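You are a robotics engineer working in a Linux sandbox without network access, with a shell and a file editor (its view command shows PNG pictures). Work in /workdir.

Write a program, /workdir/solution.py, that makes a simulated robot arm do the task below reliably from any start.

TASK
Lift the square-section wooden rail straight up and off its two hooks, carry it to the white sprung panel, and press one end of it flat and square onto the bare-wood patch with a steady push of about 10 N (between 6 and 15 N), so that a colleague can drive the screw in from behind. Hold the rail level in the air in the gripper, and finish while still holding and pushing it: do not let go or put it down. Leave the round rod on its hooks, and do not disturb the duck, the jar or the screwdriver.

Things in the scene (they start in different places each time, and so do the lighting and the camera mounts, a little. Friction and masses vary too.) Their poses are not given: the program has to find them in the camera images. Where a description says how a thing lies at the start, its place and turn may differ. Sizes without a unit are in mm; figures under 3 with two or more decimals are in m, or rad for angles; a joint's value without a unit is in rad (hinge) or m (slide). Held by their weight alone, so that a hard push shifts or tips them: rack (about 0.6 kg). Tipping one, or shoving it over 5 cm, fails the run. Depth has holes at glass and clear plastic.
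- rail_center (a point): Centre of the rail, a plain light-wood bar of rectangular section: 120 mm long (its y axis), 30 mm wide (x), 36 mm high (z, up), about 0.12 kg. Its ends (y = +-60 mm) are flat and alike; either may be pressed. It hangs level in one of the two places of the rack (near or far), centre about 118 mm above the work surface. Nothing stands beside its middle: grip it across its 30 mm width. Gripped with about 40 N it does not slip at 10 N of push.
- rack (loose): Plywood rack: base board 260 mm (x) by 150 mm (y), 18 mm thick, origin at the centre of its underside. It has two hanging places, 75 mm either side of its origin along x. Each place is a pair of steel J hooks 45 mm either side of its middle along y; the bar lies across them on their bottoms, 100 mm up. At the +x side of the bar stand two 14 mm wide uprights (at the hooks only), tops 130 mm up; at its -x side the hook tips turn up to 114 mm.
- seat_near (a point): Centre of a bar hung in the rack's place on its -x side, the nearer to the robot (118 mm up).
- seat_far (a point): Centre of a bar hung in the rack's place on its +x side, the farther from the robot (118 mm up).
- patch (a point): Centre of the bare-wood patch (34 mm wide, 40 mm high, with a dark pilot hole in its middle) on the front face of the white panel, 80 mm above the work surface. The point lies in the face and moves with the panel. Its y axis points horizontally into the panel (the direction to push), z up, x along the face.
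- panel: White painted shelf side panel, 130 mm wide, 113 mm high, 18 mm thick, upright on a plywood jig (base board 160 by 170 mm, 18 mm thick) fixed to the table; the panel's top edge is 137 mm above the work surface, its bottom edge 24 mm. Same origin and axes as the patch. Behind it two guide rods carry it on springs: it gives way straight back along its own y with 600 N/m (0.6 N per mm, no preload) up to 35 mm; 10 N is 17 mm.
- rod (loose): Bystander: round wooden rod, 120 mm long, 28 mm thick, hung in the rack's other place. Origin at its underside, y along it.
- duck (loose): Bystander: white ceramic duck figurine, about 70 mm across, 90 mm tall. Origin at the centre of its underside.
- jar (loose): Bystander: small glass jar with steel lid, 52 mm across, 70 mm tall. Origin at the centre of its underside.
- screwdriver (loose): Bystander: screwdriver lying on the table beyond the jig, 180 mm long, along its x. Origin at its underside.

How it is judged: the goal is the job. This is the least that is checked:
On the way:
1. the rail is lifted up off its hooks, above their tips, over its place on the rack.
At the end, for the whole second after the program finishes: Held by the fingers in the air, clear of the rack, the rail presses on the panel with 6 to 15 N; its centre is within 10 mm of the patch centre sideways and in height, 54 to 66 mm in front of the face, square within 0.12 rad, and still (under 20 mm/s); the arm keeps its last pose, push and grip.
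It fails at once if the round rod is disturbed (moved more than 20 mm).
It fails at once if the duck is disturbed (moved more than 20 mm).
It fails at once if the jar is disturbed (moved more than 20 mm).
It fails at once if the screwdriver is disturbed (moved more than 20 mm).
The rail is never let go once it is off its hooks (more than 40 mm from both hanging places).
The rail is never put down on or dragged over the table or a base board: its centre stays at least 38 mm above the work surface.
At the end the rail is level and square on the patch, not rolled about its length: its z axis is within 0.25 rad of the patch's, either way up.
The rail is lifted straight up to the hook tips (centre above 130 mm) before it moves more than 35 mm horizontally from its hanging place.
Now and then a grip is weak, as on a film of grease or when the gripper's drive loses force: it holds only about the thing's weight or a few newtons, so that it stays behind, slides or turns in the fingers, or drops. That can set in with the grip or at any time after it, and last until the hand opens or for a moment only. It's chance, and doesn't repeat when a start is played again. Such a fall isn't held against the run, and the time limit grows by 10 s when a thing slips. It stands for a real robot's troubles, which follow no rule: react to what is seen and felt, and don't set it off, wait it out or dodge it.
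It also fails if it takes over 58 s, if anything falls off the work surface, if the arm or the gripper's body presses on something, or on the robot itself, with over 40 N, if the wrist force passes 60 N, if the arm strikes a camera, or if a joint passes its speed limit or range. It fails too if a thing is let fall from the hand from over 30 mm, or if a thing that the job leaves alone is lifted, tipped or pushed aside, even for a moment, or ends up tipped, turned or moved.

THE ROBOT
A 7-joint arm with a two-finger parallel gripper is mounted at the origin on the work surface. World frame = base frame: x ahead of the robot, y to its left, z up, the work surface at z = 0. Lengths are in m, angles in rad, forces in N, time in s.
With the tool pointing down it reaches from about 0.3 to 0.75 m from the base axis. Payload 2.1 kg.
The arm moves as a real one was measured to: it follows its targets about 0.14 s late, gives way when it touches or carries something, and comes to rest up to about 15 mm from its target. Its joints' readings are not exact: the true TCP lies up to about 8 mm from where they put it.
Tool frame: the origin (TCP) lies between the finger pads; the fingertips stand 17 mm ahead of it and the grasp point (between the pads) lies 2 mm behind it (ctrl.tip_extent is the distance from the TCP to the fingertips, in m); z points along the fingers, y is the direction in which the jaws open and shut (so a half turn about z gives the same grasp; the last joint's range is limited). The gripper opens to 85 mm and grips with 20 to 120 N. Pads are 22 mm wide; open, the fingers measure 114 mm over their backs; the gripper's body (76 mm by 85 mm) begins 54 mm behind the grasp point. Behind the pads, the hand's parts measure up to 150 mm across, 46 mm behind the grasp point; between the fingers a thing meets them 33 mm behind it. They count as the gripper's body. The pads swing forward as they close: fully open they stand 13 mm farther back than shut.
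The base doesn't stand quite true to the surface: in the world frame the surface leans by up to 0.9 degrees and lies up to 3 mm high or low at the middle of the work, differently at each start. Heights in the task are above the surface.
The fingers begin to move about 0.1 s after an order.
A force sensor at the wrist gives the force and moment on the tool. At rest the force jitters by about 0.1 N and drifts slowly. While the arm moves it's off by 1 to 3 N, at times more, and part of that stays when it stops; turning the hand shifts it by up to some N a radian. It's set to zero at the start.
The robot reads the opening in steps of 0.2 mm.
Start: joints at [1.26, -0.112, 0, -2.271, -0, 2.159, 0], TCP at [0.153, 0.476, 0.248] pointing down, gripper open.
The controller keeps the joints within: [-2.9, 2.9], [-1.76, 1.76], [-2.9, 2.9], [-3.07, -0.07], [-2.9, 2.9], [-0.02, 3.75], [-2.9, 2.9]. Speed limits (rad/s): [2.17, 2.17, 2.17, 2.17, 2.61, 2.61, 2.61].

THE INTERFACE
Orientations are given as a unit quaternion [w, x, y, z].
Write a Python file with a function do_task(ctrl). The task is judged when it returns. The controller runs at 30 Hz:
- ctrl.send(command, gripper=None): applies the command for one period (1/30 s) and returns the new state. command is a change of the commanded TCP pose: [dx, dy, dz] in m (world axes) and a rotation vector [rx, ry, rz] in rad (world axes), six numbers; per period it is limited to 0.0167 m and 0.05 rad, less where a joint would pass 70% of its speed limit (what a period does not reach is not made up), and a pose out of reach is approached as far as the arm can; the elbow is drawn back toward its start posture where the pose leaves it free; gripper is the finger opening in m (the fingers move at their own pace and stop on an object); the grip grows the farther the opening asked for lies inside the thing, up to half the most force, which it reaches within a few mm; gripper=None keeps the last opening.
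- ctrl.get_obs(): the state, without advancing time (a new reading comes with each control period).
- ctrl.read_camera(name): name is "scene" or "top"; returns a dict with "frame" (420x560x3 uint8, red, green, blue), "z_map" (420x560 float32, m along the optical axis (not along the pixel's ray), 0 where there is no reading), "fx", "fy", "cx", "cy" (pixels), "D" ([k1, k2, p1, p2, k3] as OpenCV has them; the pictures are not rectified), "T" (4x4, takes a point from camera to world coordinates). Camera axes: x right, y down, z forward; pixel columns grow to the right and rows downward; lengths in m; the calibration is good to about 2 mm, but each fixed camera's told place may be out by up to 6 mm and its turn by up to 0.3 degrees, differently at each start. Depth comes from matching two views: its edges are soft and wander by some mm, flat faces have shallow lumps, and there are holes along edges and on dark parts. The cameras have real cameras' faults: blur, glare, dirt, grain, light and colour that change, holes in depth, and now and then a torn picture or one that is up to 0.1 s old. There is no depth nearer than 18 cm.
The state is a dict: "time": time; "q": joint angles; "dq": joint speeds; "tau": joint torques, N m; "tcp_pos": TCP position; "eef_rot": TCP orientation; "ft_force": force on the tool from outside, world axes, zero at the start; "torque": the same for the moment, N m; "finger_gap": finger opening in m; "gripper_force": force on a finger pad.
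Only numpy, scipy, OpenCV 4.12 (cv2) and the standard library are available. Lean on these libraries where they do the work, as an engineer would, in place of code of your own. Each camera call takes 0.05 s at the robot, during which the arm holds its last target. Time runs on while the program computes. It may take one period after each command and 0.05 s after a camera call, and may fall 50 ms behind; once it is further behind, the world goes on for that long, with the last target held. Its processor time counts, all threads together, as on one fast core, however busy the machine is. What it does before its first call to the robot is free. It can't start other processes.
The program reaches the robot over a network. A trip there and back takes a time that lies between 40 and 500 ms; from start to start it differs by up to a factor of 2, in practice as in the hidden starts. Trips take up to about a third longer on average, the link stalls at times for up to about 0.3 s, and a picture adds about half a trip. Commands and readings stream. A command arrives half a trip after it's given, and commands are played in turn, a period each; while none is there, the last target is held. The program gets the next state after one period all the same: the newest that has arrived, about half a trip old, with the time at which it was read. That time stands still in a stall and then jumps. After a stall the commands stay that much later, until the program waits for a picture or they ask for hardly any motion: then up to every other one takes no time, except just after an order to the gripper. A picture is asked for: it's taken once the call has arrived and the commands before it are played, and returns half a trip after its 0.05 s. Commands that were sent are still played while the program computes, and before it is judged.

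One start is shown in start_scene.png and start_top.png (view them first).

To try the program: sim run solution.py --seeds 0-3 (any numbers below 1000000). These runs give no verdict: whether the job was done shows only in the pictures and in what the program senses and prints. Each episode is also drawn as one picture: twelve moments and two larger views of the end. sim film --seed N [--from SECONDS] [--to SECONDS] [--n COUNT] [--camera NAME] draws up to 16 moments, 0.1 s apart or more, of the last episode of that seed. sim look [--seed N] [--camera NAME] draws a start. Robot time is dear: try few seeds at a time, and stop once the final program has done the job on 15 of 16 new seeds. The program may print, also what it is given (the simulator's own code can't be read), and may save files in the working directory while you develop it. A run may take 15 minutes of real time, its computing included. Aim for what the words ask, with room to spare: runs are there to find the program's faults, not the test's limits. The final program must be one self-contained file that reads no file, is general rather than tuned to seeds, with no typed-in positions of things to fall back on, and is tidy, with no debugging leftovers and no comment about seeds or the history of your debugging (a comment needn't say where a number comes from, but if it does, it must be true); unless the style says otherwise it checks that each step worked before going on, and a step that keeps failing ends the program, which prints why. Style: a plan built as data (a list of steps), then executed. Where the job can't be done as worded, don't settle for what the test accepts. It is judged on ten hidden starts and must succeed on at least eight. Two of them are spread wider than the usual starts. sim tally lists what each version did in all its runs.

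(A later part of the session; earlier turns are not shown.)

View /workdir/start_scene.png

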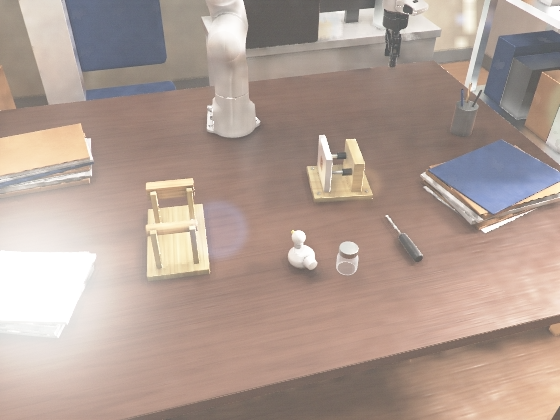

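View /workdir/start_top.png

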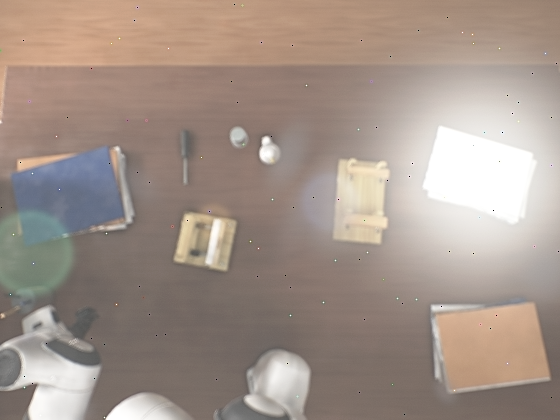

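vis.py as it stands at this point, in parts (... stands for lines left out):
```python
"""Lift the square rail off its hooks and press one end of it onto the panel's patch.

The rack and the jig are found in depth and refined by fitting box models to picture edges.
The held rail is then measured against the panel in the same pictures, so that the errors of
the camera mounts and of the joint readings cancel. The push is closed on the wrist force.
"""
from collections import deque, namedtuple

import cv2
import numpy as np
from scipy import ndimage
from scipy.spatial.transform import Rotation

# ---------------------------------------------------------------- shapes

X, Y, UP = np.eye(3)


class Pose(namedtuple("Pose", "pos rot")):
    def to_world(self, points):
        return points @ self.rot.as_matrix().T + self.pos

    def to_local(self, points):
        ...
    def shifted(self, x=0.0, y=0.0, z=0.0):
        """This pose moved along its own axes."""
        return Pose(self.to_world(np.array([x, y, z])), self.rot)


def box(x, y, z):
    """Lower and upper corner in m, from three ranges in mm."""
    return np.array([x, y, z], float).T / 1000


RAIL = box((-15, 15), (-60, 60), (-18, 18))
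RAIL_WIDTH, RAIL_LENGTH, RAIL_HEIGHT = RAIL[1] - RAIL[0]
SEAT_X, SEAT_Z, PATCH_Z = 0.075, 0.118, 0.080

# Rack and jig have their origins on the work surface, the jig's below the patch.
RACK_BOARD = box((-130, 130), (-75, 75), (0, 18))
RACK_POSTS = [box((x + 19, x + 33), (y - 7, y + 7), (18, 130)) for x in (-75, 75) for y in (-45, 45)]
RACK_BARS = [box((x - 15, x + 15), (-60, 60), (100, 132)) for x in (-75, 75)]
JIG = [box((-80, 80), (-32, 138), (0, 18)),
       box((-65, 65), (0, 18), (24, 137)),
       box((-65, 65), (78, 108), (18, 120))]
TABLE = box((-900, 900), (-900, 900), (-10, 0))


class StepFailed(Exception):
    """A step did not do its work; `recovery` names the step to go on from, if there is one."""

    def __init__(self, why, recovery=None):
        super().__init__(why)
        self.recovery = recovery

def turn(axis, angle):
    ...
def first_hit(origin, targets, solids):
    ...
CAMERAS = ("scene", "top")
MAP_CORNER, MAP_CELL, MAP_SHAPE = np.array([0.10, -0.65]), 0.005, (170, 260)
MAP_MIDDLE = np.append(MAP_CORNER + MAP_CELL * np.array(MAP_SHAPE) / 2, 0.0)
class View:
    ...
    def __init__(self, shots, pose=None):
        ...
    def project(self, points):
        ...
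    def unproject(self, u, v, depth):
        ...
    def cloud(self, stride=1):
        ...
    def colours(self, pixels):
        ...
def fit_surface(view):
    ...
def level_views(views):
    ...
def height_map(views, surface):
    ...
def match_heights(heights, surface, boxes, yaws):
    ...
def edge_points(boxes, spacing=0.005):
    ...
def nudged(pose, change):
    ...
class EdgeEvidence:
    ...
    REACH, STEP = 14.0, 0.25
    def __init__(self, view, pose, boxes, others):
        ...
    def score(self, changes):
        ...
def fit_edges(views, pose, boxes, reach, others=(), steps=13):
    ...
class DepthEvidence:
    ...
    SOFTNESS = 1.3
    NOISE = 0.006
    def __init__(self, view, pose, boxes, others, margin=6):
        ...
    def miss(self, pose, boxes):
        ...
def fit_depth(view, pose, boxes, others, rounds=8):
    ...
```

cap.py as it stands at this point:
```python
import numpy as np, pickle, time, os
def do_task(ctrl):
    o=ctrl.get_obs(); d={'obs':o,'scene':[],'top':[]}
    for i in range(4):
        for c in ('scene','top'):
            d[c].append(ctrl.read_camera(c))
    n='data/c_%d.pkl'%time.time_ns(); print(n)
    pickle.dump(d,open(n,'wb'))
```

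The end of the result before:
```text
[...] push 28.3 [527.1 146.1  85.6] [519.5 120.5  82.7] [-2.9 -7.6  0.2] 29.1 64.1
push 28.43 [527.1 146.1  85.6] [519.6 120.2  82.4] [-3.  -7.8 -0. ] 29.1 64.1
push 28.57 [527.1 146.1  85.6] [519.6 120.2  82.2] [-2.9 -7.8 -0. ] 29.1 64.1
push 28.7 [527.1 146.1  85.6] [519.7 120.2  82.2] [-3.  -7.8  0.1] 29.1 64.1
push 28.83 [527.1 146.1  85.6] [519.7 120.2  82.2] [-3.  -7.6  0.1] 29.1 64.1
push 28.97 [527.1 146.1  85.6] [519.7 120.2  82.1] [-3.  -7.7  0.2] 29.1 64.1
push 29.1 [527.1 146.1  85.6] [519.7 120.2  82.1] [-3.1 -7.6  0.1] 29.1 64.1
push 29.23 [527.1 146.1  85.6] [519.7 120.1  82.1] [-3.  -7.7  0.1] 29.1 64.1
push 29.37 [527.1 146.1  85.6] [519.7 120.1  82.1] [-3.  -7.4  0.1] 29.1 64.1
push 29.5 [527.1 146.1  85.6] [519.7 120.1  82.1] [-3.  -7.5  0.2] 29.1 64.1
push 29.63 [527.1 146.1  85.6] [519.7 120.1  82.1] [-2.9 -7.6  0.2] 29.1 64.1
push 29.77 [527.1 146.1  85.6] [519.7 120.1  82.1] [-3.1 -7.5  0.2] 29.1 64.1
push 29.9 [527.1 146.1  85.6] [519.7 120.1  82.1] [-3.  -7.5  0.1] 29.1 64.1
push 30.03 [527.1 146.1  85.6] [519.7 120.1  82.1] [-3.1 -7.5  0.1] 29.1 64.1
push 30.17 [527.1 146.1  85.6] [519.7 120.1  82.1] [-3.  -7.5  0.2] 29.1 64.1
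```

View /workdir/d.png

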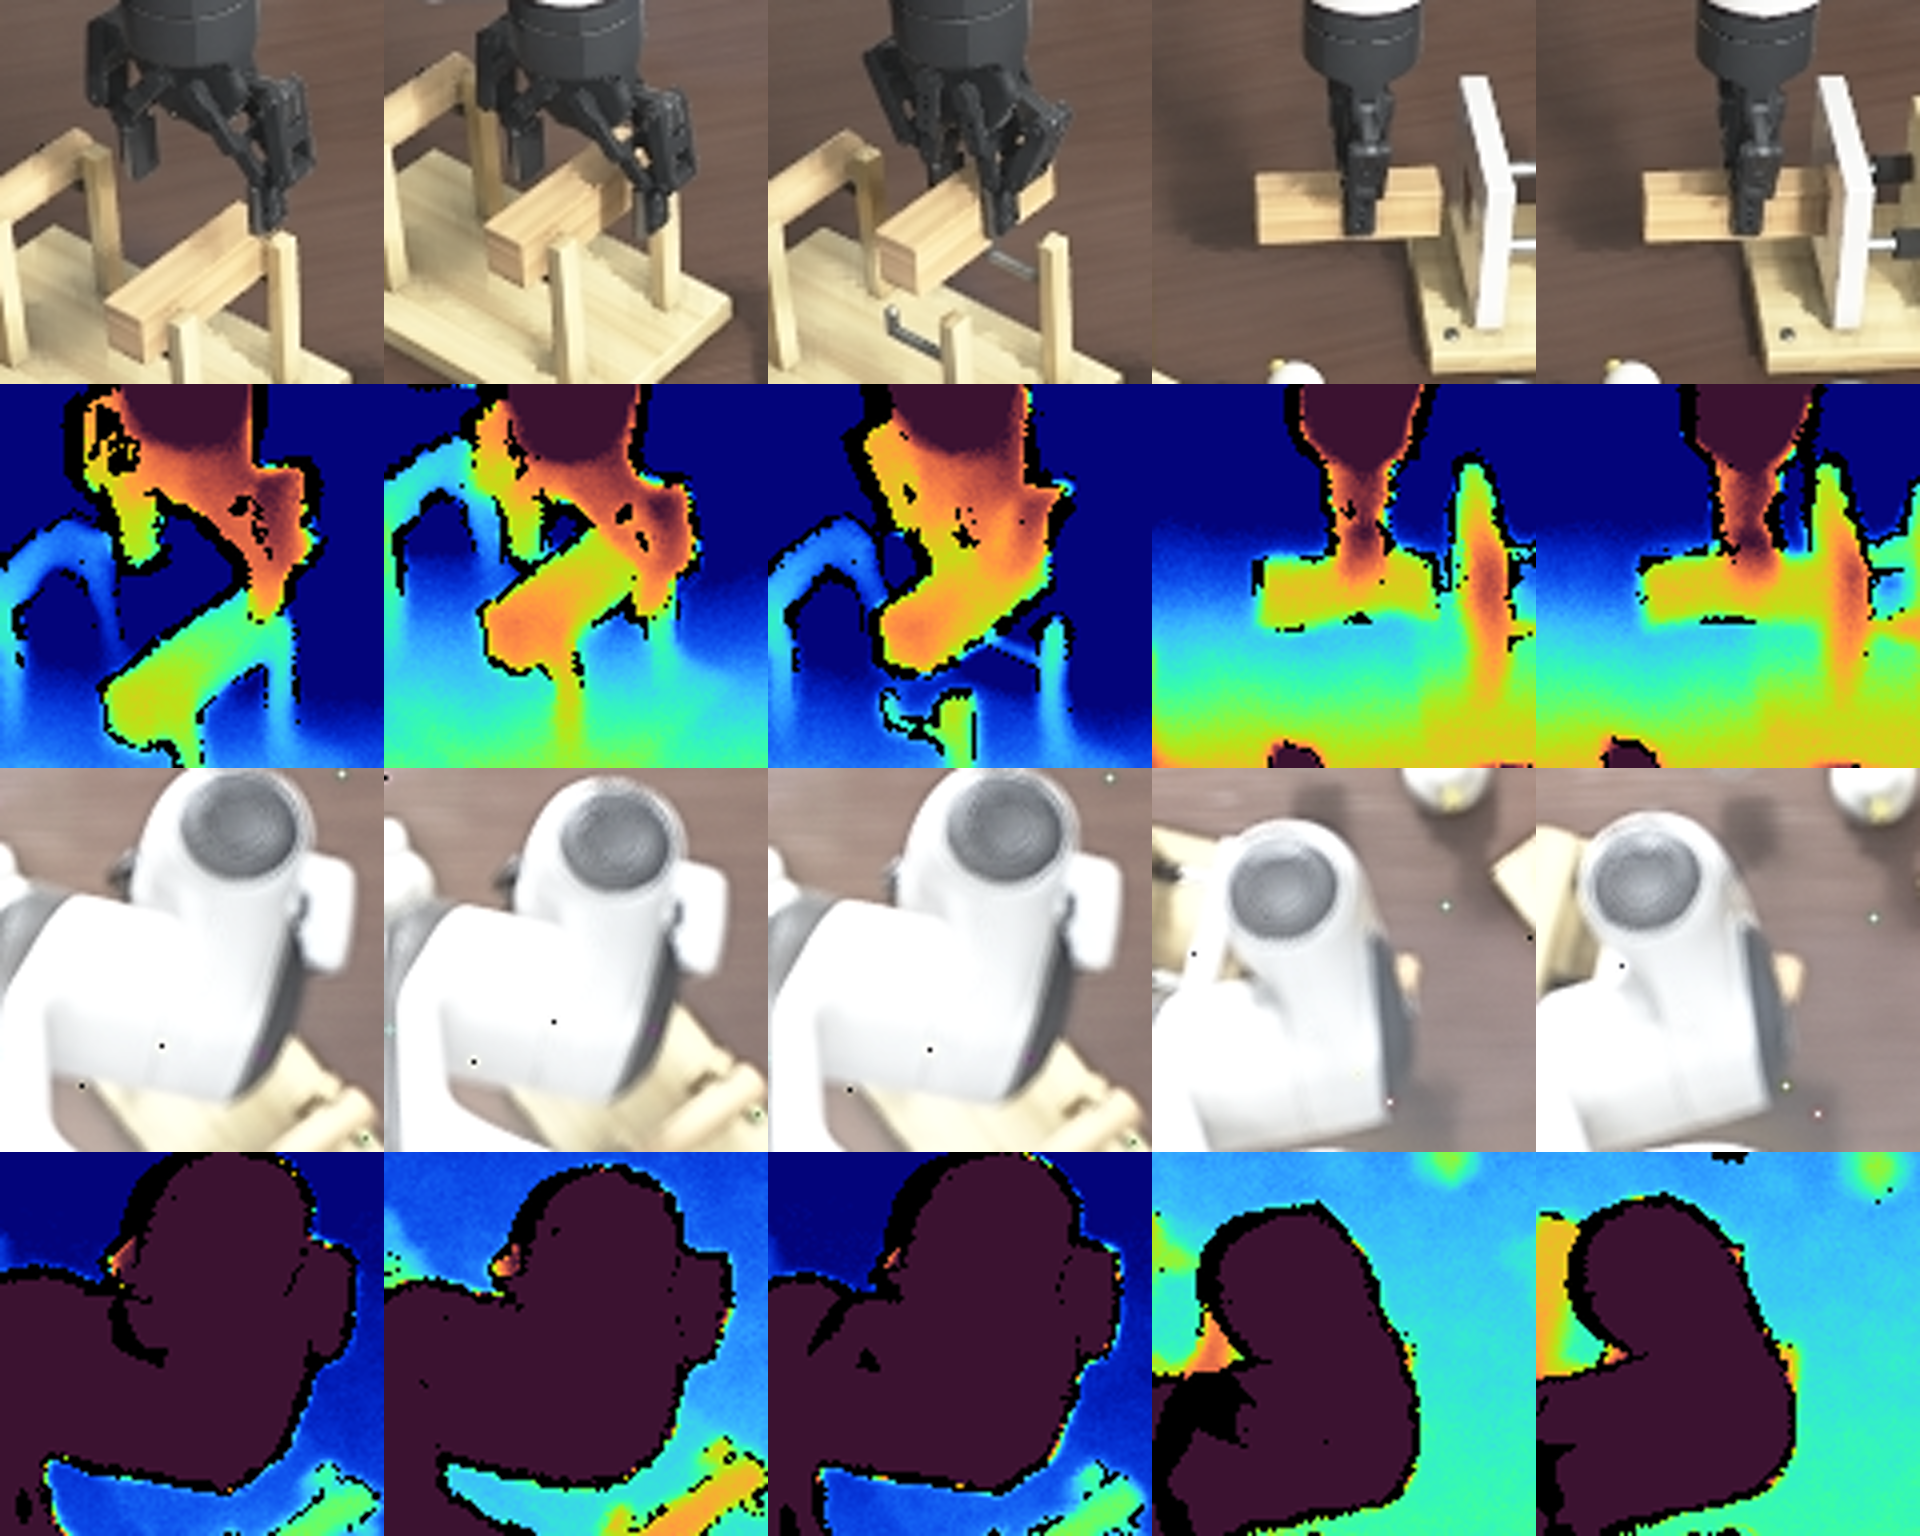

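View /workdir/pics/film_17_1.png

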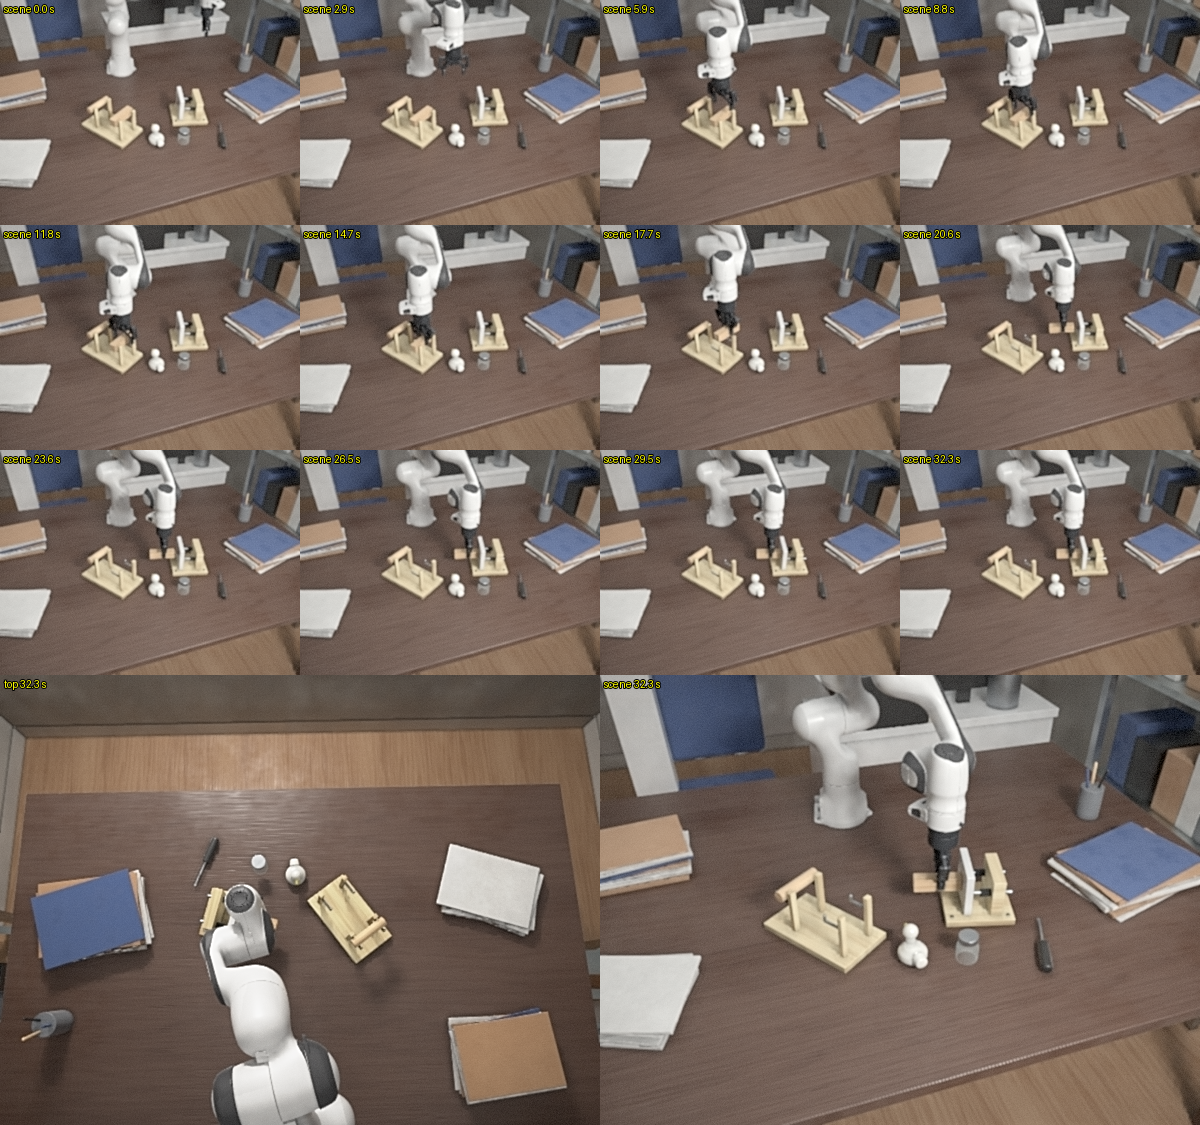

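```bash
cd /workdir; python3 - <<'E'
s=open('vis.py').read()
s=s.replace("from collections import deque, namedtuple","from collections import Counter, deque, namedtuple")
s=s.replace('''        return Pose(self.to_world(np.array([x, y, z])), self.rot)
''','''        return Pose(self.to_world(np.array([x, y, z])), self.rot)

    def at_height(self, z):
        return Pose(np.append(self.pos[:2], z), self.rot)

    def inv(self):
        return Pose(self.to_local(np.zeros(3)), self.rot.inv())

    def __matmul__(self, other):
        return Pose(self.to_world(other.pos), self.rot * other.rot)
''')
s=s.replace('''(-10, 0))
''','''(-10, 0))

# The hand's frame is the tool frame turned so that its axes are those of a rail held squarely.
HAND = [box((-28, 28), (-14, 14), (-18, 25)),
        box((-65, 65), (-21, 21), (25, 100)),
        box((-43, 43), (-39, 39), (60, 200))]
HAND_IN_TOOL = Rotation.from_matrix([[0, -1, 0], [-1, 0, 0], [0, 0, -1]])
''')
s=s.replace("`recovery` names the step to go on from, if there is one","`recovery` names the plan to go on with, if there is one")
s=s.replace("HAND = [box","HAND = [box").replace("X, Y, UP = np.eye(3)","X, Y, UP = np.eye(3)")
open('vis.py','w').write(s)
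E
cat > rest.py <<'E'


def depth_behind(view, rail, others):
    """How far behind a modelled rail the camera's depth lies, and the share of pixels that agree."""
    evidence = DepthEvidence(view, rail, [RAIL], others)
    model = first_hit(view.pose.pos, evidence.targets, [(rail, [RAIL])])
    shape = evidence.seen.shape
    inside = ndimage.binary_erosion((model < evidence.background).reshape(shape), iterations=3)
    miss = (evidence.seen - model.reshape(shape))[inside & (evidence.seen > 0)]
    if len(miss) < 15:
        return 0.0, 0.0
    behind = np.median(miss)
    return behind, np.mean(np.abs(miss - np.clip(behind, -0.015, 0.015)) < 0.010)


def rail_on_hooks(view, seat, others):
    """The rail's pose in a hanging place, and a score from 0 to 1 for it being there."""
    rail, edges = fit_edges([view], seat, [RAIL], [0.008, 0.016, 0, 0, 0, 0], others)
    return rail, edges * depth_behind(view, rail, others)[1]


def rail_in_hand(view, expected, others):
    """The held rail's pose and score: edges show how it slid and tipped, depth how far off it is."""
    fits = []
    for tip in (0.0, -0.35, 0.35, -0.7, 0.7):
        for sink in (0.0, -0.022):
            start = nudged(expected, np.array([0, 0, sink, tip, 0, 0]))
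            rail, edges = fit_edges([view], start, [RAIL], [0, 0.018, 0.015, 0.2, 0, 0], others)
            behind, agreement = depth_behind(view, rail, others)
            fits.append((edges * agreement, behind, rail))
        score, behind, rail = max(fits, key=lambda fit: fit[0])
        if score > CLEARLY_SEEN:
            break
    sight = (rail.pos - view.pose.pos) / view.pose.to_local(rail.pos)[2]
    return Pose(rail.pos + DEPTH_TRUST * behind * sight, rail.rot), score


def fallen_rail(view, surface, before):
    """The pose of a rail-sized thing that was not in the height map `before`, or None."""
    heights = height_map([view], surface)
    new = ndimage.binary_opening(heights - before > 0.016, np.ones((3, 3)))
    labels, count = ndimage.label(new)
    for label in range(1, count + 1):
        cells = np.argwhere(labels == label)
        points = np.c_[MAP_CORNER + MAP_CELL * cells, heights[labels == label]]
        middle = points.mean(0)
        along, across = np.linalg.svd((points - middle)[:, :2], full_matrices=False)[2]
        lengthwise, crosswise = (points - middle)[:, :2] @ along, (points - middle)[:, :2] @ across
        if 0.09 < np.ptp(lengthwise) < 0.15 and 0.018 < np.ptp(crosswise) < 0.06:
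            ridge = np.abs(crosswise) < 0.008
            slope, top = np.polyfit(lengthwise[ridge], points[ridge, 2], 1)
            middle[2] = max(top - RAIL_HEIGHT / 2, RAIL_HEIGHT / 2)
            rot = surface.rot * turn(UP, np.arctan2(-along[0], along[1])) * turn(X, np.arctan(slope))
            return Pose(surface.to_world(middle - MAP_MIDDLE), rot)
    return None


def is_clear(points, pose, boxes):
    """Whether the boxes hold no more of a point cloud than a few stray readings."""
    local = pose.to_local(points)
    return sum(((local > low) & (local < high)).all(1).sum() for low, high in boxes) < 12


# ---------------------------------------------------------------- arm

RATE = 30
OPEN, SHUT = 0.070, 0.010
FIRM_GRIP = 30.0
BUMP_FORCE = 20.0
TRIM_GAIN, TRIM_LIMIT = 1.7, np.array([0.03, 0.03, 0.03, 0.08, 0.08, 0.08])


def polar(hand):
    """A hand pose as bearing, radius, height, wrist turn (0 at mid range) and a tilt vector."""
    bearing = np.arctan2(hand.pos[1], hand.pos[0])
    jaws = hand.rot.apply(X)
    yaw = np.arctan2(jaws[1], jaws[0])
    wrist = (yaw - bearing + np.pi / 2) % (2 * np.pi) - np.pi
    tilt = (turn(UP, -yaw) * hand.rot).as_rotvec()
    return np.r_[bearing, np.hypot(*hand.pos[:2]), hand.pos[2], wrist, tilt]


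def from_polar(values):
    bearing, radius, height, wrist = values[:4]
    return Pose(np.array([radius * np.cos(bearing), radius * np.sin(bearing), height]),
                turn(UP, bearing + wrist + np.pi / 2) * Rotation.from_rotvec(values[4:]))


def end_for_end(rail):
    return Pose(rail.pos, rail.rot * turn(UP, np.pi))


def easier_way_round(rail, wrist=0.0):
    """Of a rail pose and its half turn, the one whose wrist turn is nearer to `wrist`."""
    return min(rail, end_for_end(rail), key=lambda pose: abs(polar(pose)[3] - wrist))


def ease(seconds):
    """Shares of the way, one per period, with a gentle start and stop."""
    return (1 - np.cos(np.linspace(0, np.pi, int(RATE * max(seconds, 0.25)) + 1)[1:])) / 2


class Arm:
    """Moves the hand's frame. The command is the goal plus a trim that takes out sag and friction."""

    def __init__(self, ctrl):
        self.ctrl = ctrl
        self.states = deque([ctrl.get_obs()], maxlen=6)
        self.goal = self.command = self.pose
        self.trim = np.zeros(6)
        self.fresh = True
        self.holding = False

    @property
    def state(self):
        return self.states[-1]

    @property
    def pose(self):
        tool = Rotation.from_quat(np.roll(self.state["eef_rot"], -1))
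        return Pose(np.array(self.state["tcp_pos"]), tool * HAND_IN_TOOL)

    @property
    def force(self):
        return np.mean([s["ft_force"] for s in list(self.states)[-3:]], axis=0)

    @property
    def speed(self):
        first, last = self.states[0], self.state
        return np.linalg.norm(last["tcp_pos"] - first["tcp_pos"]) / max(last["time"] - first["time"], 1 / RATE)

    def tick(self, opening=None):
        """Send one period's command, and watch for a lost rail and for collisions."""
        command = Pose(self.goal.pos + self.trim[:3], Rotation.from_rotvec(self.trim[3:]) * self.goal.rot)
        change = np.r_[command.pos - self.command.pos, (command.rot * self.command.rot.inv()).as_rotvec()]
        state = self.ctrl.send(change, gripper=opening)
        self.command = command
        self.fresh = state["time"] > self.state["time"]
        if self.fresh:
            self.states.append(state)
        if self.holding and state["finger_gap"] < 0.7 * RAIL_WIDTH:
            self.holding = False
            raise StepFailed("the rail slipped out of the fingers", "regrip")
        if np.linalg.norm(self.force) > BUMP_FORCE:
            raise StepFailed(f"the hand met something with {np.linalg.norm(self.force):.0f} N")

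    def hold(self, seconds):
        for _ in range(round(seconds * RATE)):
            self.tick()

    def correct(self, free=np.zeros(3), slack=0.0007):
        """Adjust the trim toward the goal, except along the unit vector `free`; returns the miss."""
        pose = self.pose
        miss = self.goal.pos - pose.pos
        miss -= free * (miss @ free)
        if self.fresh:
            # Small misses are enlarged, or crossing the joints' stiction would take seconds.
            pull = np.where(np.abs(miss) > slack, miss + 0.0015 * np.sign(miss), 0.0)
            twist = (self.goal.rot * pose.rot.inv()).as_rotvec()
            step = np.r_[pull - free * (pull @ free), 0.7 * twist] * TRIM_GAIN / RATE
            self.trim = np.clip(self.trim + step, -TRIM_LIMIT, TRIM_LIMIT)
        return np.linalg.norm(miss)

    def settle(self, tolerance, seconds=2.0):
        for _ in range(round(seconds * RATE)):
            miss = self.correct()
            self.tick()
            if miss < tolerance and self.speed < 4 * tolerance:
                return
        if miss > 0.012:
            raise StepFailed(f"the hand stays {1000 * miss:.0f} mm from its goal")

    def swing(self, goal, speed):
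        """Travel around the base, turning the wrist the way that stays within its range."""
        start, span = polar(self.goal), polar(goal) - polar(self.goal)
        seconds = max(np.linalg.norm(goal.pos - self.goal.pos) / speed, abs(span[0]) / 0.7,
                      abs(span[3]) / 0.85, abs(span[0] + span[3]) / 0.9, np.linalg.norm(span[4:]) / 0.5)
        for share in ease(seconds):
            self.goal = from_polar(start + share * span)
            self.trim[[0, 1, 3, 4, 5]] *= 0.95
            self.tick()
        self.hold(0.4)

    def line(self, goal, speed, stop=lambda: False):
        """Move straight, trimming across the way. Returns False if `stop` ended the move early."""
        start = self.goal
        way, twist = goal.pos - start.pos, (goal.rot * start.rot.inv()).as_rotvec()
        length, angle = np.linalg.norm(way), np.linalg.norm(twist)
        for share in np.r_[ease(max(length / speed, angle / 0.5)), np.ones(round(0.4 * RATE))]:
            self.goal = Pose(start.pos + share * way, turn(twist, share) * start.rot)
            if length > 0.015 and angle < 0.05:
                self.correct(free=way / length)
            self.tick()
            if stop():
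                return False
        return True

    def open(self, opening=OPEN):
        self.holding = False
        self.tick(opening)
        for _ in range(2 * RATE):
            self.tick()
            if self.state["finger_gap"] > opening - 0.004:
                return
        raise StepFailed("the fingers do not open")


# ---------------------------------------------------------------- steps

CARRY_Z = 0.190
TRIAL_LIFT = 0.026
STANDOFFS = (0.022, 0.012)
PUSH, PANEL_SPRING = 10.0, 600.0
SQUARE = Pose(np.zeros(3), Rotation.identity())


class Job:
    """What is known of the scene, and the steps that the plans are made of."""

    def __init__(self, ctrl):
        self.ctrl = ctrl
        self.arm = Arm(ctrl)
        self.home = self.arm.pose
        self.camera_poses = {}
        self.surface = self.rack = self.jig = self.heights = None
        self.seat = None         # the rail's hanging place
        self.rail = None         # the rail where it waits to be picked up
        self.hanging = True      # whether that is on its hooks
        self.target = None       # the rail when its end just touches the patch
        self.inward = None       # the direction of the push
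        self.standoff = None     # the gap left in front of the panel while lining up
        self.bias = np.zeros(3)  # where the camera sees the hand, less where the joints put it
        self.held = SQUARE       # the rail in the hand's frame
        self.tare = None         # the wrist force just before the push

    def look(self, camera="scene", count=3):
        view = View([self.ctrl.read_camera(camera) for _ in range(count)], self.camera_poses.get(camera))
        self.arm.tick()
        return view

    def hand(self):
        pose = self.arm.pose
        return Pose(pose.pos + self.bias, pose.rot)

    def hand_goal(self, rail):
        """The goal for the arm that brings the held rail to a pose."""
        hand = rail @ self.held.inv()
        return Pose(hand.pos - self.bias, hand.rot)

    def solids(self):
        return [(self.surface, [TABLE]), (self.rack, RACK_POSTS), (self.hand(), HAND)]

    def ready_pose(self):
        return Pose(self.target.pos - self.standoff * self.inward, self.target.rot)

    def push(self):
        return (self.tare - self.arm.force) @ self.inward

    def misalignment(self):
        """The held rail's distance from the patch's axis, and its angle to the target."""
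        rail = self.hand() @ self.held
        return np.hypot(*self.target.to_local(rail.pos)[[0, 2]]), (self.target.rot.inv() * rail.rot).magnitude()

    def measure_hold(self, recovery):
        """See how the rail lies in the hand."""
        for count in (2, 3):
            view, hand = self.look(count=count), self.hand()
            expected = hand @ Pose(self.held.pos * [0, 1, 1], self.held.rot)
            rail, score = rail_in_hand(view, expected, self.solids())
            if score > SEEN:
                self.held = hand.inv() @ rail
                return
        raise StepFailed("the rail cannot be made out in the hand", recovery)

    def check_hold(self, slide, tip, recovery):
        if self.arm.state["gripper_force"] < FIRM_GRIP:
            raise StepFailed("the grip has lost its force", recovery)
        if np.abs(self.held.pos[1:]).max() > slide or self.held.rot.magnitude() > tip:
            raise StepFailed("the rail has slid or turned in the fingers", recovery)

    def survey(self):
        """Find the work surface, the rack and the jig, and tell the rail from the rod."""
        self.camera_poses = {}
        scene, top = views = [self.look(camera) for camera in CAMERAS]
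        self.surface = level_views(views)
        table = [(self.surface, [TABLE])]
        heights = height_map(views, self.surface)
        poses, disagreements = [], []
        for name, boxes, bars, turns in (("rack", [RACK_BOARD, *RACK_POSTS], RACK_BARS, 90), ("jig", JIG, [], 180)):
            likeness, rough = match_heights(heights, self.surface, boxes + bars, np.radians(range(-turns, turns, 6)))
            from_scene, from_top = (fit_depth(view, rough, boxes + bars, table) for view in views)
            pose, edges = fit_edges([scene], from_scene, boxes, [0.01, 0.01, 0, 0, 0, 0.06], [(from_scene, bars)])
            if likeness < 0.55 or edges < SEEN or np.linalg.norm(from_top.pos - pose.pos) > 0.035:
                raise StepFailed(f"the {name} was not found", "survey")
            poses.append(pose)
            disagreements.append(from_top.pos - pose.pos)

        # Both mounts are somewhat out, so the truth is taken to lie midway between the cameras.
        shift = Pose(np.mean(disagreements, axis=0) / 2, Rotation.identity())
        scene.pose, top.pose = shift @ scene.pose, shift.inv() @ top.pose
        self.camera_poses = {"scene": scene.pose, "top": top.pose}
        self.rack, self.jig = (shift @ pose for pose in poses)
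        self.heights = height_map([top], self.surface)

        seats = [self.rack.shifted(x, 0, SEAT_Z) for x in (-SEAT_X, SEAT_X)]
        fits = [(*rail_on_hooks(scene, seat, self.solids()), seat) for seat in seats]
        (_, other, _), (self.rail, score, self.seat) = sorted(fits, key=lambda fit: fit[1])
        if score < max(SEEN, 1.3 * other):
            raise StepFailed("the rail cannot be told from the rod", "survey")

        self.inward = self.jig.rot.apply(Y)
        self.target = self.jig.shifted(0, -RAIL_LENGTH / 2, PATCH_Z)
        free = [gap for gap in STANDOFFS if is_clear(top.cloud(), self.target.shifted(y=-gap - 0.005), [RAIL])]
        if not free:
            raise StepFailed("something stands in front of the patch", "survey")
        self.standoff = free[0]

    def reach(self):
        """Bring the open fingers down on both sides of the rail's middle."""
        arm = self.arm
        self.held = SQUARE
        self.rail = easier_way_round(self.rail, np.clip(polar(self.target)[3], -0.7, 0.7))
        goal = self.hand_goal(self.rail.shifted(z=0.001 if self.hanging else 0.010))
        arm.tick(OPEN)
        arm.swing(goal.at_height(CARRY_Z), speed=0.35)
        arm.settle(0.006, seconds=1.0)
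        weight = arm.force[2]
        if not arm.line(goal, speed=0.08, stop=lambda: arm.force[2] - weight > 5.0):
            raise StepFailed("the fingers met something on the way down", "regrip")
        arm.settle(0.002)

    def grip(self):
        """Close slowly, giving way sideways to the first finger that touches, to spare the rack."""
        arm = self.arm
        before, jaws = arm.force, arm.goal.rot.apply(X)
        for opening in [*np.arange(0.052, 0.022, -0.0008), SHUT, *[None] * 15]:
            side = (arm.force - before) @ jaws
            if arm.fresh and abs(side) > 0.8:
                arm.goal = arm.goal.shifted(x=np.clip(0.003 * side, -0.012, 0.012) / RATE)
            arm.tick(opening)
        view = self.look(count=2)
        gap = arm.state["finger_gap"]
        if not self.hanging and abs(gap - RAIL_HEIGHT) < 0.0025:
            arm.open()
            raise StepFailed("the rail fell on its side and cannot be rolled upright without putting it down")
        if abs(gap - RAIL_WIDTH) > 0.002:
            raise StepFailed(f"the fingers stopped at {1000 * gap:.1f} mm, not at the rail's width", "regrip")
        self.check_hold(np.inf, np.inf, "regrip")
        if self.hanging:
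            rail, score = rail_on_hooks(view, self.rail, self.solids())
            if score > SEEN:
                self.rail = rail
            self.bias = self.rail.pos - arm.pose.pos
        else:
            self.held = Pose(self.hand().to_local(self.rail.pos) * UP, SQUARE.rot)
        arm.holding = True

    def lift(self):
        """Lift straight up past the hook tips, and see that the rail has come along."""
        arm = self.arm
        arm.goal, arm.trim[:3] = Pose(arm.pose.pos, arm.goal.rot), arm.command.pos - arm.pose.pos
        arm.line(arm.goal.at_height(arm.goal.pos[2] + TRIAL_LIFT), speed=0.04)
        if self.hanging:
            arm.settle(0.004, seconds=1.5)
            self.measure_hold("lower")
            self.check_hold(0.009, 0.12, "lower")

    def rise(self):
        self.arm.line(self.arm.goal.at_height(max(CARRY_Z, self.arm.goal.pos[2])), speed=0.09)

    def carry(self):
        """Take the rail over everything, and down in front of the patch."""
        arm = self.arm
        self.target = easier_way_round(self.target, np.clip(polar(arm.goal)[3], -1.0, 1.0))
        arm.swing(self.hand_goal(self.ready_pose().at_height(CARRY_Z)), speed=0.2)
        arm.settle(0.005, seconds=1.0)
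        self.measure_hold("rehang")
        self.check_hold(0.018, 0.25, "rehang")
        weight = arm.force[2]
        if not arm.line(self.hand_goal(self.ready_pose()), speed=0.08, stop=lambda: arm.force[2] - weight > 4.0):
            raise StepFailed("the rail met something on the way down", "recarry")
        arm.settle(0.003, seconds=1.0)

    def align(self):
        """Look and correct until the rail is square in front of the patch."""
        for _ in range(3):
            self.measure_hold("rehang")
            self.check_hold(0.020, 0.25, "rehang")
            distance, angle = self.misalignment()
            self.arm.line(self.hand_goal(self.ready_pose()), speed=0.04)
            self.arm.settle(0.002, seconds=1.5)
            if distance < 0.006 and angle < 0.05:
                return
        raise StepFailed("the rail does not come into line with the patch", "realign")

    def press(self):
        """Advance until the push is steady. Travel that the springs do not explain is a slip."""
        arm = self.arm
        self.tare = arm.force
        steady = 0
        for _ in range(9 * RATE):
            push = self.push()
            travel = ((self.hand() @ self.held).pos - self.target.pos) @ self.inward
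            if travel - max(push, 0.0) / PANEL_SPRING > 0.007:
                raise StepFailed("the rail slides in the fingers under the push", "realign")
            if arm.fresh:
                speed = np.clip(0.004 * (PUSH - push), -0.02, 0.02)
                arm.goal = Pose(arm.goal.pos + self.inward * speed / RATE, arm.goal.rot)
                steady = steady + 1 if abs(push - PUSH) < 0.8 else 0
            arm.correct(free=self.inward, slack=0.0007 if push < 1.5 else 0.003)
            arm.tick()
            if steady >= 10:
                return
        raise StepFailed("the push does not become steady", "realign")

    def confirm(self):
        """See that the rail is square on the patch, and feel that it stays pushed and still."""
        self.measure_hold("realign")
        self.arm.hold(0.2)
        distance, angle = self.misalignment()
        report = f"{self.push():.1f} N, {1000 * distance:.1f} mm off centre, {angle:.3f} rad off square"
        if distance > 0.007 or angle > 0.07 or abs(self.push() - PUSH) > 2.0 or self.arm.speed > 0.008:
            raise StepFailed(f"the rail is not pressed well: {report}", "realign")
        self.check_hold(np.inf, np.inf, "realign")
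        print(f"Holding the rail on the patch: {report}.")

    def back_off(self):
        """Draw straight back until the rail is clear of the panel."""
        goal = self.arm.goal
        excess = (goal.pos - self.hand_goal(self.ready_pose()).pos) @ self.inward
        if excess > 0.002:
            self.arm.line(Pose(goal.pos - excess * self.inward, goal.rot), speed=0.06)
            self.arm.settle(0.004, seconds=1.0)

    def return_to_rack(self):
        """Bring the rail back above its hooks, the only place where the grip may be renewed."""
        self.rail = easier_way_round(self.seat, np.clip(polar(self.rail)[3], -1.0, 1.0))
        self.arm.swing(self.hand_goal(self.rail.at_height(CARRY_Z)), speed=0.2)
        self.arm.settle(0.005, seconds=1.0)
        self.measure_hold("lower")

    def lower_onto_hooks(self):
        arm = self.arm
        self.held = Pose(self.held.pos * [0, 1, 1], self.held.rot)
        seated = Pose(self.seat.pos, self.rail.rot)
        goal = self.hand_goal(seated)
        if arm.goal.pos[2] - goal.pos[2] > 0.008:
            arm.line(goal.at_height(min(arm.goal.pos[2], goal.pos[2] + 0.040)), speed=0.06)
            arm.settle(0.002, seconds=1.5)
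            weight = arm.force[2]
            arm.line(goal.shifted(z=-0.012), speed=0.025,
                     stop=lambda: arm.force[2] - weight > 2.5 or arm.pose.pos[2] < goal.pos[2] + 0.003)
            arm.hold(0.3)
        if arm.pose.pos[2] - goal.pos[2] > 0.009:
            raise StepFailed("the rail does not go down into its hooks", "relower")
        self.hanging = True

    def release(self):
        self.arm.open()

    def find_on_hooks(self):
        self.rail, score = rail_on_hooks(self.look(count=2), self.seat, self.solids())
        self.hanging = score > SEEN
        if not self.hanging:
            raise StepFailed("the rail is not on its hooks", "search")

    def find_fallen(self):
        """Move out of the top camera's way and look for what is new on the table."""
        self.arm.swing(Pose(self.home.pos, from_polar(np.r_[polar(self.home)[:3], polar(self.arm.goal)[3], 0, 0, 0]).rot), speed=0.4)
        top = self.look("top")
        self.rail = fallen_rail(top, self.surface, self.heights)
        if self.rail is None:
            raise StepFailed("the rail is nowhere to be seen", "regrip")
        if not is_clear(top.cloud(), self.rail.shifted(z=0.010), OPEN_HAND):
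            raise StepFailed("the rail fell where the hand cannot reach it without knocking something")


# ---------------------------------------------------------------- plans

PRESS = [Job.align, Job.press, Job.confirm]
DELIVER = [Job.rise, Job.carry, *PRESS]
FETCH = [Job.reach, Job.grip, Job.lift, *DELIVER]
REGRIP = [Job.release, Job.rise, Job.find_on_hooks, *FETCH]
RETURN = [Job.rise, Job.return_to_rack, Job.lower_onto_hooks, *REGRIP]
PLAN = [Job.survey, *FETCH]

# What replaces the rest of the plan when a step fails.
RECOVERIES = {
    "survey": PLAN,
    "regrip": REGRIP,
    "lower": [Job.lower_onto_hooks, *REGRIP],
    "relower": RETURN,
    "recarry": DELIVER,
    "realign": [Job.back_off, *PRESS],
    "rehang": [Job.back_off, *RETURN],
    "search": [Job.find_fallen, *FETCH],
}
# A push that fails for the second time calls for a new grip.
ESCALATIONS = {(Job.press, "realign", 2): "rehang"}
MAX_FAILURES = 4


def execute(job, plan):
    steps, failures = deque(plan), Counter()
    while steps:
        step = steps.popleft()
        try:
            step(job)
        except StepFailed as failure:
            failures[step] += 1
            recovery = ESCALATIONS.get((step, failure.recovery, failures[step]), failure.recovery)
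            if recovery is None or failures[step] >= MAX_FAILURES:
                print(f"Stopped at '{step.__name__}': {failure}.")
                return
            print(f"'{step.__name__}' failed: {failure}; going on with '{recovery}'.")
            steps = deque(RECOVERIES[recovery])


def do_task(ctrl):
    execute(Job(ctrl), PLAN)
E
python3 - <<'E'
s=open('vis.py').read()
s=s.replace('''/ 2, 0.0)

''','''/ 2, 0.0)
SEEN, CLEARLY_SEEN = 0.25, 0.45  # scores of a model fit
DEPTH_TRUST = 0.5                # weight of depth against the joint readings, along the line of sight

''',1)
s=s.replace("HAND_IN_TOOL =",'''OPEN_HAND = [box((-52, -32), (-13, 13), (-12, 30)),
             box((32, 52), (-13, 13), (-12, 30)),
             box((-72, 72), (-21, 21), (30, 100)),
             HAND[2]]
HAND_IN_TOOL =''')
open('vis.py','w').write(s)
E
cat > dbg.py <<'E'


import pickle,time
np.set_printoptions(suppress=True,linewidth=200)
_D={'log':[],'meas':[]};_tag=['']
_t=Arm.tick
def _tick(self,opening=None):
    try:_t(self,opening)
    finally:_D['log'].append((_tag[0],self.goal.pos,self.command.pos,self.state))
Arm.tick=_tick
def _pp(p):return (p.pos,p.rot.as_quat())
_r=rail_in_hand
def rail_in_hand(view,exp,oth):
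    r,s=_r(view,exp,oth);b,a=depth_behind(view,r,oth);h=oth[-1][0].inv()@r
    print('    meas',(h.pos*1e3).round(1),'tip %.3f score %.2f agree %.2f behind %.1f'%(h.rot.as_rotvec()[0],s,a,b/(1-DEPTH_TRUST)*1e3))
    _D['meas'].append((_tag[0],view.frames,view.depth,view.K,_pp(view.pose),_pp(exp),_pp(r),[(_pp(p),b) for p,b in oth]));return r,s
_h=rail_on_hooks
def rail_on_hooks(view,exp,oth):
    r,s=_h(view,exp,oth);b,a=depth_behind(view,r,oth)
    print('    hooks',(exp.to_local(r.pos)*1e3).round(1),'score %.2f agree %.2f behind %.1f'%(s,a,b*1e3));return r,s
HOOK={}
def _wrap(f):
    def g(job):
        _tag[0]=f.__name__
        try:
            if f.__name__ in HOOK:HOOK[f.__name__](job)
            f(job)
        finally:
            a=job.arm;print('  %s t=%.1f'%(f.__name__,a.state['time']),'miss',((a.goal.pos-a.pose.pos)*1e3).round(1),'F',a.force.round(1),'g %.0f q7 %.2f'%(a.state['gripper_force'],a.state['q'][6]),(job.bias*1e3).round(1) if f.__name__=='grip' else '')
    g.__name__=f.__name__;return g
_W={f:_wrap(f) for L in RECOVERIES.values() for f in L}
for L in {id(L):L for L in RECOVERIES.values()}.values():L[:]=[_W[f] for f in L]
ESCALATIONS={(_W[k[0]],)+k[1:]:v for k,v in ESCALATIONS.items()}
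def do_task(ctrl):
    job=Job(ctrl)
    try:
        execute(job,PLAN)
        if _D['meas']:
            v=View.__new__(View);m=_D['meas'][-1];v.frames,v.depth,v.K=m[1:4];v.D=np.zeros(5);v.pose=job.camera_poses['scene']
            r,_=fit_edges([v],job.rack,[RACK_BOARD,*RACK_POSTS],[.01,.01,0,0,0,.06],[(job.rack,RACK_BARS)]);d=job.rack.inv()@r
            print('  rack moved',(d.pos*1e3).round(1),round(d.rot.magnitude(),3),'rel',(job.target.to_local((job.hand()@job.held).pos)*1e3).round(1),'weak ticks',sum(1 for l in _D['log'] if l[0] not in('grip','release') and .025<l[3]['finger_gap']<.033 and l[3]['gripper_force']<30))
    finally:
        f='data/c_%d.pkl'%time.time_ns();print(f);pickle.dump(_D,open(f,'wb'))
E
cat > go.sh <<'E'
cat vis.py rest.py > solution.py; cat solution.py dbg.py $2 > dev.py
sim run dev.py --seeds $1 > o.txt; awk '/^seed/{s=$2;sub(":","",s)} /data\/c_/{print "mv",$1,"data/r" s ".pkl"}' o.txt | sh; cat o.txt >> all.txt; grep -v 'data/c_\|printed:' o.txt
E
sh go.sh 0-2
```

```text
seed 0: ran (6.54 s, 0.47 s of it while the program computed)
  peaks (forces smoothed over 0.04 s; joint_speed as a share of its limit): {'wrist_N': 1.57, 'joint_speed': 0.36}
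        hooks [-10.   5.  -0.] score 0.05 agree 0.13 behind 41.5
        hooks [ 0.4  5.3 -0. ] score 0.52 agree 0.96 behind 3.4
      survey t=0.8 miss [-0.  0.  0.] F [-0. -0. -0.] g 0 q7 -0.00 
      reach t=5.2 miss [ 15.2 -56.7   3.5] F [-0.4 -0.4 -0.4] g 0 q7 -1.66 
    Stopped at 'reach': the hand stays 59 mm from its goal.
seed 1: ran (32.27 s, 0.48 s of it while the program computed)
  peaks (forces smoothed over 0.04 s; joint_speed as a share of its limit): {'wrist_N': 9.27, 'joint_speed': 0.52}
        hooks [-10.    1.3   0. ] score 0.07 agree 0.19 behind 30.0
        hooks [ 0.5 -5.7 -0. ] score 0.52 agree 0.95 behind 1.2
      survey t=0.8 miss [ 0. -0. -0.] F [-0.   0.  -0.1] g 0 q7 0.00 
      reach t=7.5 miss [ 0.9 -0.7 -1.3] F [-0.7  0.3  0.1] g 0 q7 0.69 
      grip t=9.6 miss [ 1.9  0.5 -0.6] F [-0.8  0.1  0.2] g 7 q7 0.71 [0. 0. 0.]
    'grip' failed: the grip has lost its force; going on with 'regrip'.
      release t=10.1 miss [ 1.6 -0.7 -0.5] F [-0.5  0.4  0. ] g 0 q7 0.71 
      rise t=11.3 miss [ 3.  -0.3 -2.8] F [-0.6  0.5  0. ] g 0 q7 0.72 
        hooks [ 5.5 -5.   0. ] score 0.49 agree 0.96 behind 0.7
      find_on_hooks t=11.6 miss [ 3.4 -0.6 -2.9] F [-0.5  0.5 -0. ] g 0 q7 0.72 
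      reach t=15.1 miss [ 0.8 -0.5 -1.2] F [-0.6  0.3  0.1] g 0 q7 0.73 
        hooks [ 1.3 -1.3  0. ] score 0.47 agree 0.98 behind 0.2
      grip t=17.3 miss [ 1.5  0.3 -1.8] F [-0.9  0.3  0.9] g 59 q7 0.73 [ 7.1  2.7 -2.9]
        meas [-0.8  1.7 -2.7] tip 0.006 score 0.45 agree 0.96 behind 3.2
      lift t=19.2 miss [ 1.6 -0.8  0.8] F [-0.6  0.3 -1.6] g 59 q7 0.73 
      rise t=20.0 miss [ 0.4 -0.3 -3.9] F [-0.6  0.4 -1.7] g 59 q7 0.73 
        meas [-6.4 -3.4  3.7] tip 0.013 score 0.59 agree 0.86 behind 15.2
      carry t=25.2 miss [-0.   0.7 -2. ] F [-0.2  0.8 -1.4] g 59 q7 2.02 
        meas [-5.3 -2.1  3.8] tip 0.021 score 0.58 agree 0.88 behind 11.9
      align t=26.1 miss [-1.4  0.   0.2] F [-0.4  0.8 -1.5] g 59 q7 2.03 
      press t=30.4 miss [ 4.4 22.9  0.3] F [-3.1 -8.1  0.1] g 59 q7 2.09 
        meas [-4.6 -2.1  3.8] tip 0.026 score 0.58 agree 0.93 behind 11.4
    Holding the rail on the patch: 9.3 N, 2.3 mm off centre, 0.005 rad off square.
      confirm t=30.9 miss [ 4.3 22.8  0.3] F [-3.1 -8.1  0.2] g 59 q7 2.09 
      rack moved [ 0.7 -0.2  0. ] 0.005 rel [ 2.3 14.2 -0.2] weak ticks 0
seed 2: ran (25.53 s, 0.48 s of it while the program computed)
  peaks (forces smoothed over 0.04 s; joint_speed as a share of its limit): {'wrist_N': 4.72, 'joint_speed': 0.34}
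        hooks [-8.9  2.7 -0. ] score 0.12 agree 0.28 behind 7.6
        hooks [-0.4  0.3 -0. ] score 0.45 agree 0.92 behind 3.5
      survey t=0.8 miss [-0.  0.  0.] F [-0. -0.  0.] g 0 q7 0.00 
      reach t=7.5 miss [ 1.  -0.6 -1.2] F [-0.3  0.1  0. ] g 0 q7 1.42 
        hooks [5.  0.4 0. ] score 0.49 agree 0.95 behind 3.1
      grip t=9.6 miss [ 1.4 -1.  -0.3] F [-0.2 -0.1  0. ] g 60 q7 1.45 [ 6.4 -1.7 -1.2]
        meas [-1.7 17.8 -1.1] tip -0.011 score 0.42 agree 0.73 behind 4.5
      lift t=11.0 miss [-0.3 -0.1  1.6] F [-0.9  0.1 -1. ] g 59 q7 1.46 
    'lift' failed: the rail has slid or turned in the fingers; going on with 'lower'.
      lower_onto_hooks t=13.7 miss [ 3.5 -0.2 -9.6] F [-0.5  0.2  0.8] g 60 q7 1.43 
      release t=14.2 miss [ 3.5 -0.3 -9.3] F [-0.1  0.  -0. ] g 0 q7 1.43 
      rise t=15.5 miss [-1.4 -0.  -5.1] F [-0.1  0.1  0.2] g 0 q7 1.43 
        hooks [-6.5 18.2 -0. ] score 0.04 agree 0.11 behind 145.4
      find_on_hooks t=15.8 miss [-0.8  0.3 -4.9] F [-0.2  0.1  0.2] g 0 q7 1.43 
    'find_on_hooks' failed: the rail is not on its hooks; going on with 'search'.
      find_fallen t=18.9 miss [-66.  100.7  -0. ] F [-0.4 -0.1  0. ] g 0 q7 1.15 
    'find_fallen' failed: the rail is nowhere to be seen; going on with 'regrip'.
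      release t=19.0 miss [-66.  100.7  -0. ] F [-0.2  0.  -0.1] g 0 q7 1.15 
      rise t=19.6 miss [-63.8 100.4  -1. ] F [-0.2 -0.2 -0.1] g 0 q7 1.15 
        hooks [-5.6 18.3 -0. ] score 0.03 agree 0.09 behind 143.5
      find_on_hooks t=20.1 miss [-63.2 101.   -1.6] F [-0.2 -0.2 -0.1] g 0 q7 1.15 
    'find_on_hooks' failed: the rail is not on its hooks; going on with 'search'.
      find_fallen t=21.1 miss [-63.  102.1  -2.5] F [-0.1 -0.1 -0.2] g 0 q7 1.16 
    'find_fallen' failed: the rail is nowhere to be seen; going on with 'regrip'.
      release t=21.2 miss [-63.  102.1  -2.5] F [-0.2 -0.1 -0.1] g 0 q7 1.16 
      rise t=21.8 miss [-63.  102.8  -3. ] F [-0.1 -0.2 -0.1] g 0 q7 1.17 
        hooks [-5.6 18.3 -0. ] score 0.03 agree 0.09 behind 147.5
      find_on_hooks t=22.1 miss [-62.7 102.8  -3.1] F [-0.1 -0.2 -0. ] g 0 q7 1.17 
    'find_on_hooks' failed: the rail is not on its hooks; going on with 'search'.
      find_fallen t=23.2 miss [-62.6 103.2  -3.5] F [-0.2 -0.3  0. ] g 0 q7 1.18 
    'find_fallen' failed: the rail is nowhere to be seen; going on with 'regrip'.
      release t=23.3 miss [-62.6 103.2  -3.5] F [-0.2 -0.3  0.1] g 0 q7 1.18 
      rise t=23.9 miss [-62.6 103.5  -3.7] F [-0.3 -0.3  0.2] g 0 q7 1.19 
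        hooks [-5.6 18.3 -0. ] score 0.03 agree 0.09 behind 144.7
      find_on_hooks t=24.2 miss [-62.5 103.5  -3.7] F [-0.2 -0.2  0.2] g 0 q7 1.19 
    Stopped at 'find_on_hooks': the rail is not on its hooks.
      rack moved [ 1.1 -0.2  0. ] 0.004 rel [-307.1  316.9  166.3] weak ticks 0
seed 0 drawn, picture: /workdir/pics/film_20_0.png
seed 1 drawn, picture: /workdir/pics/film_20_1.png
seed 2 drawn, picture: /workdir/pics/film_20_2.png
3 run
```

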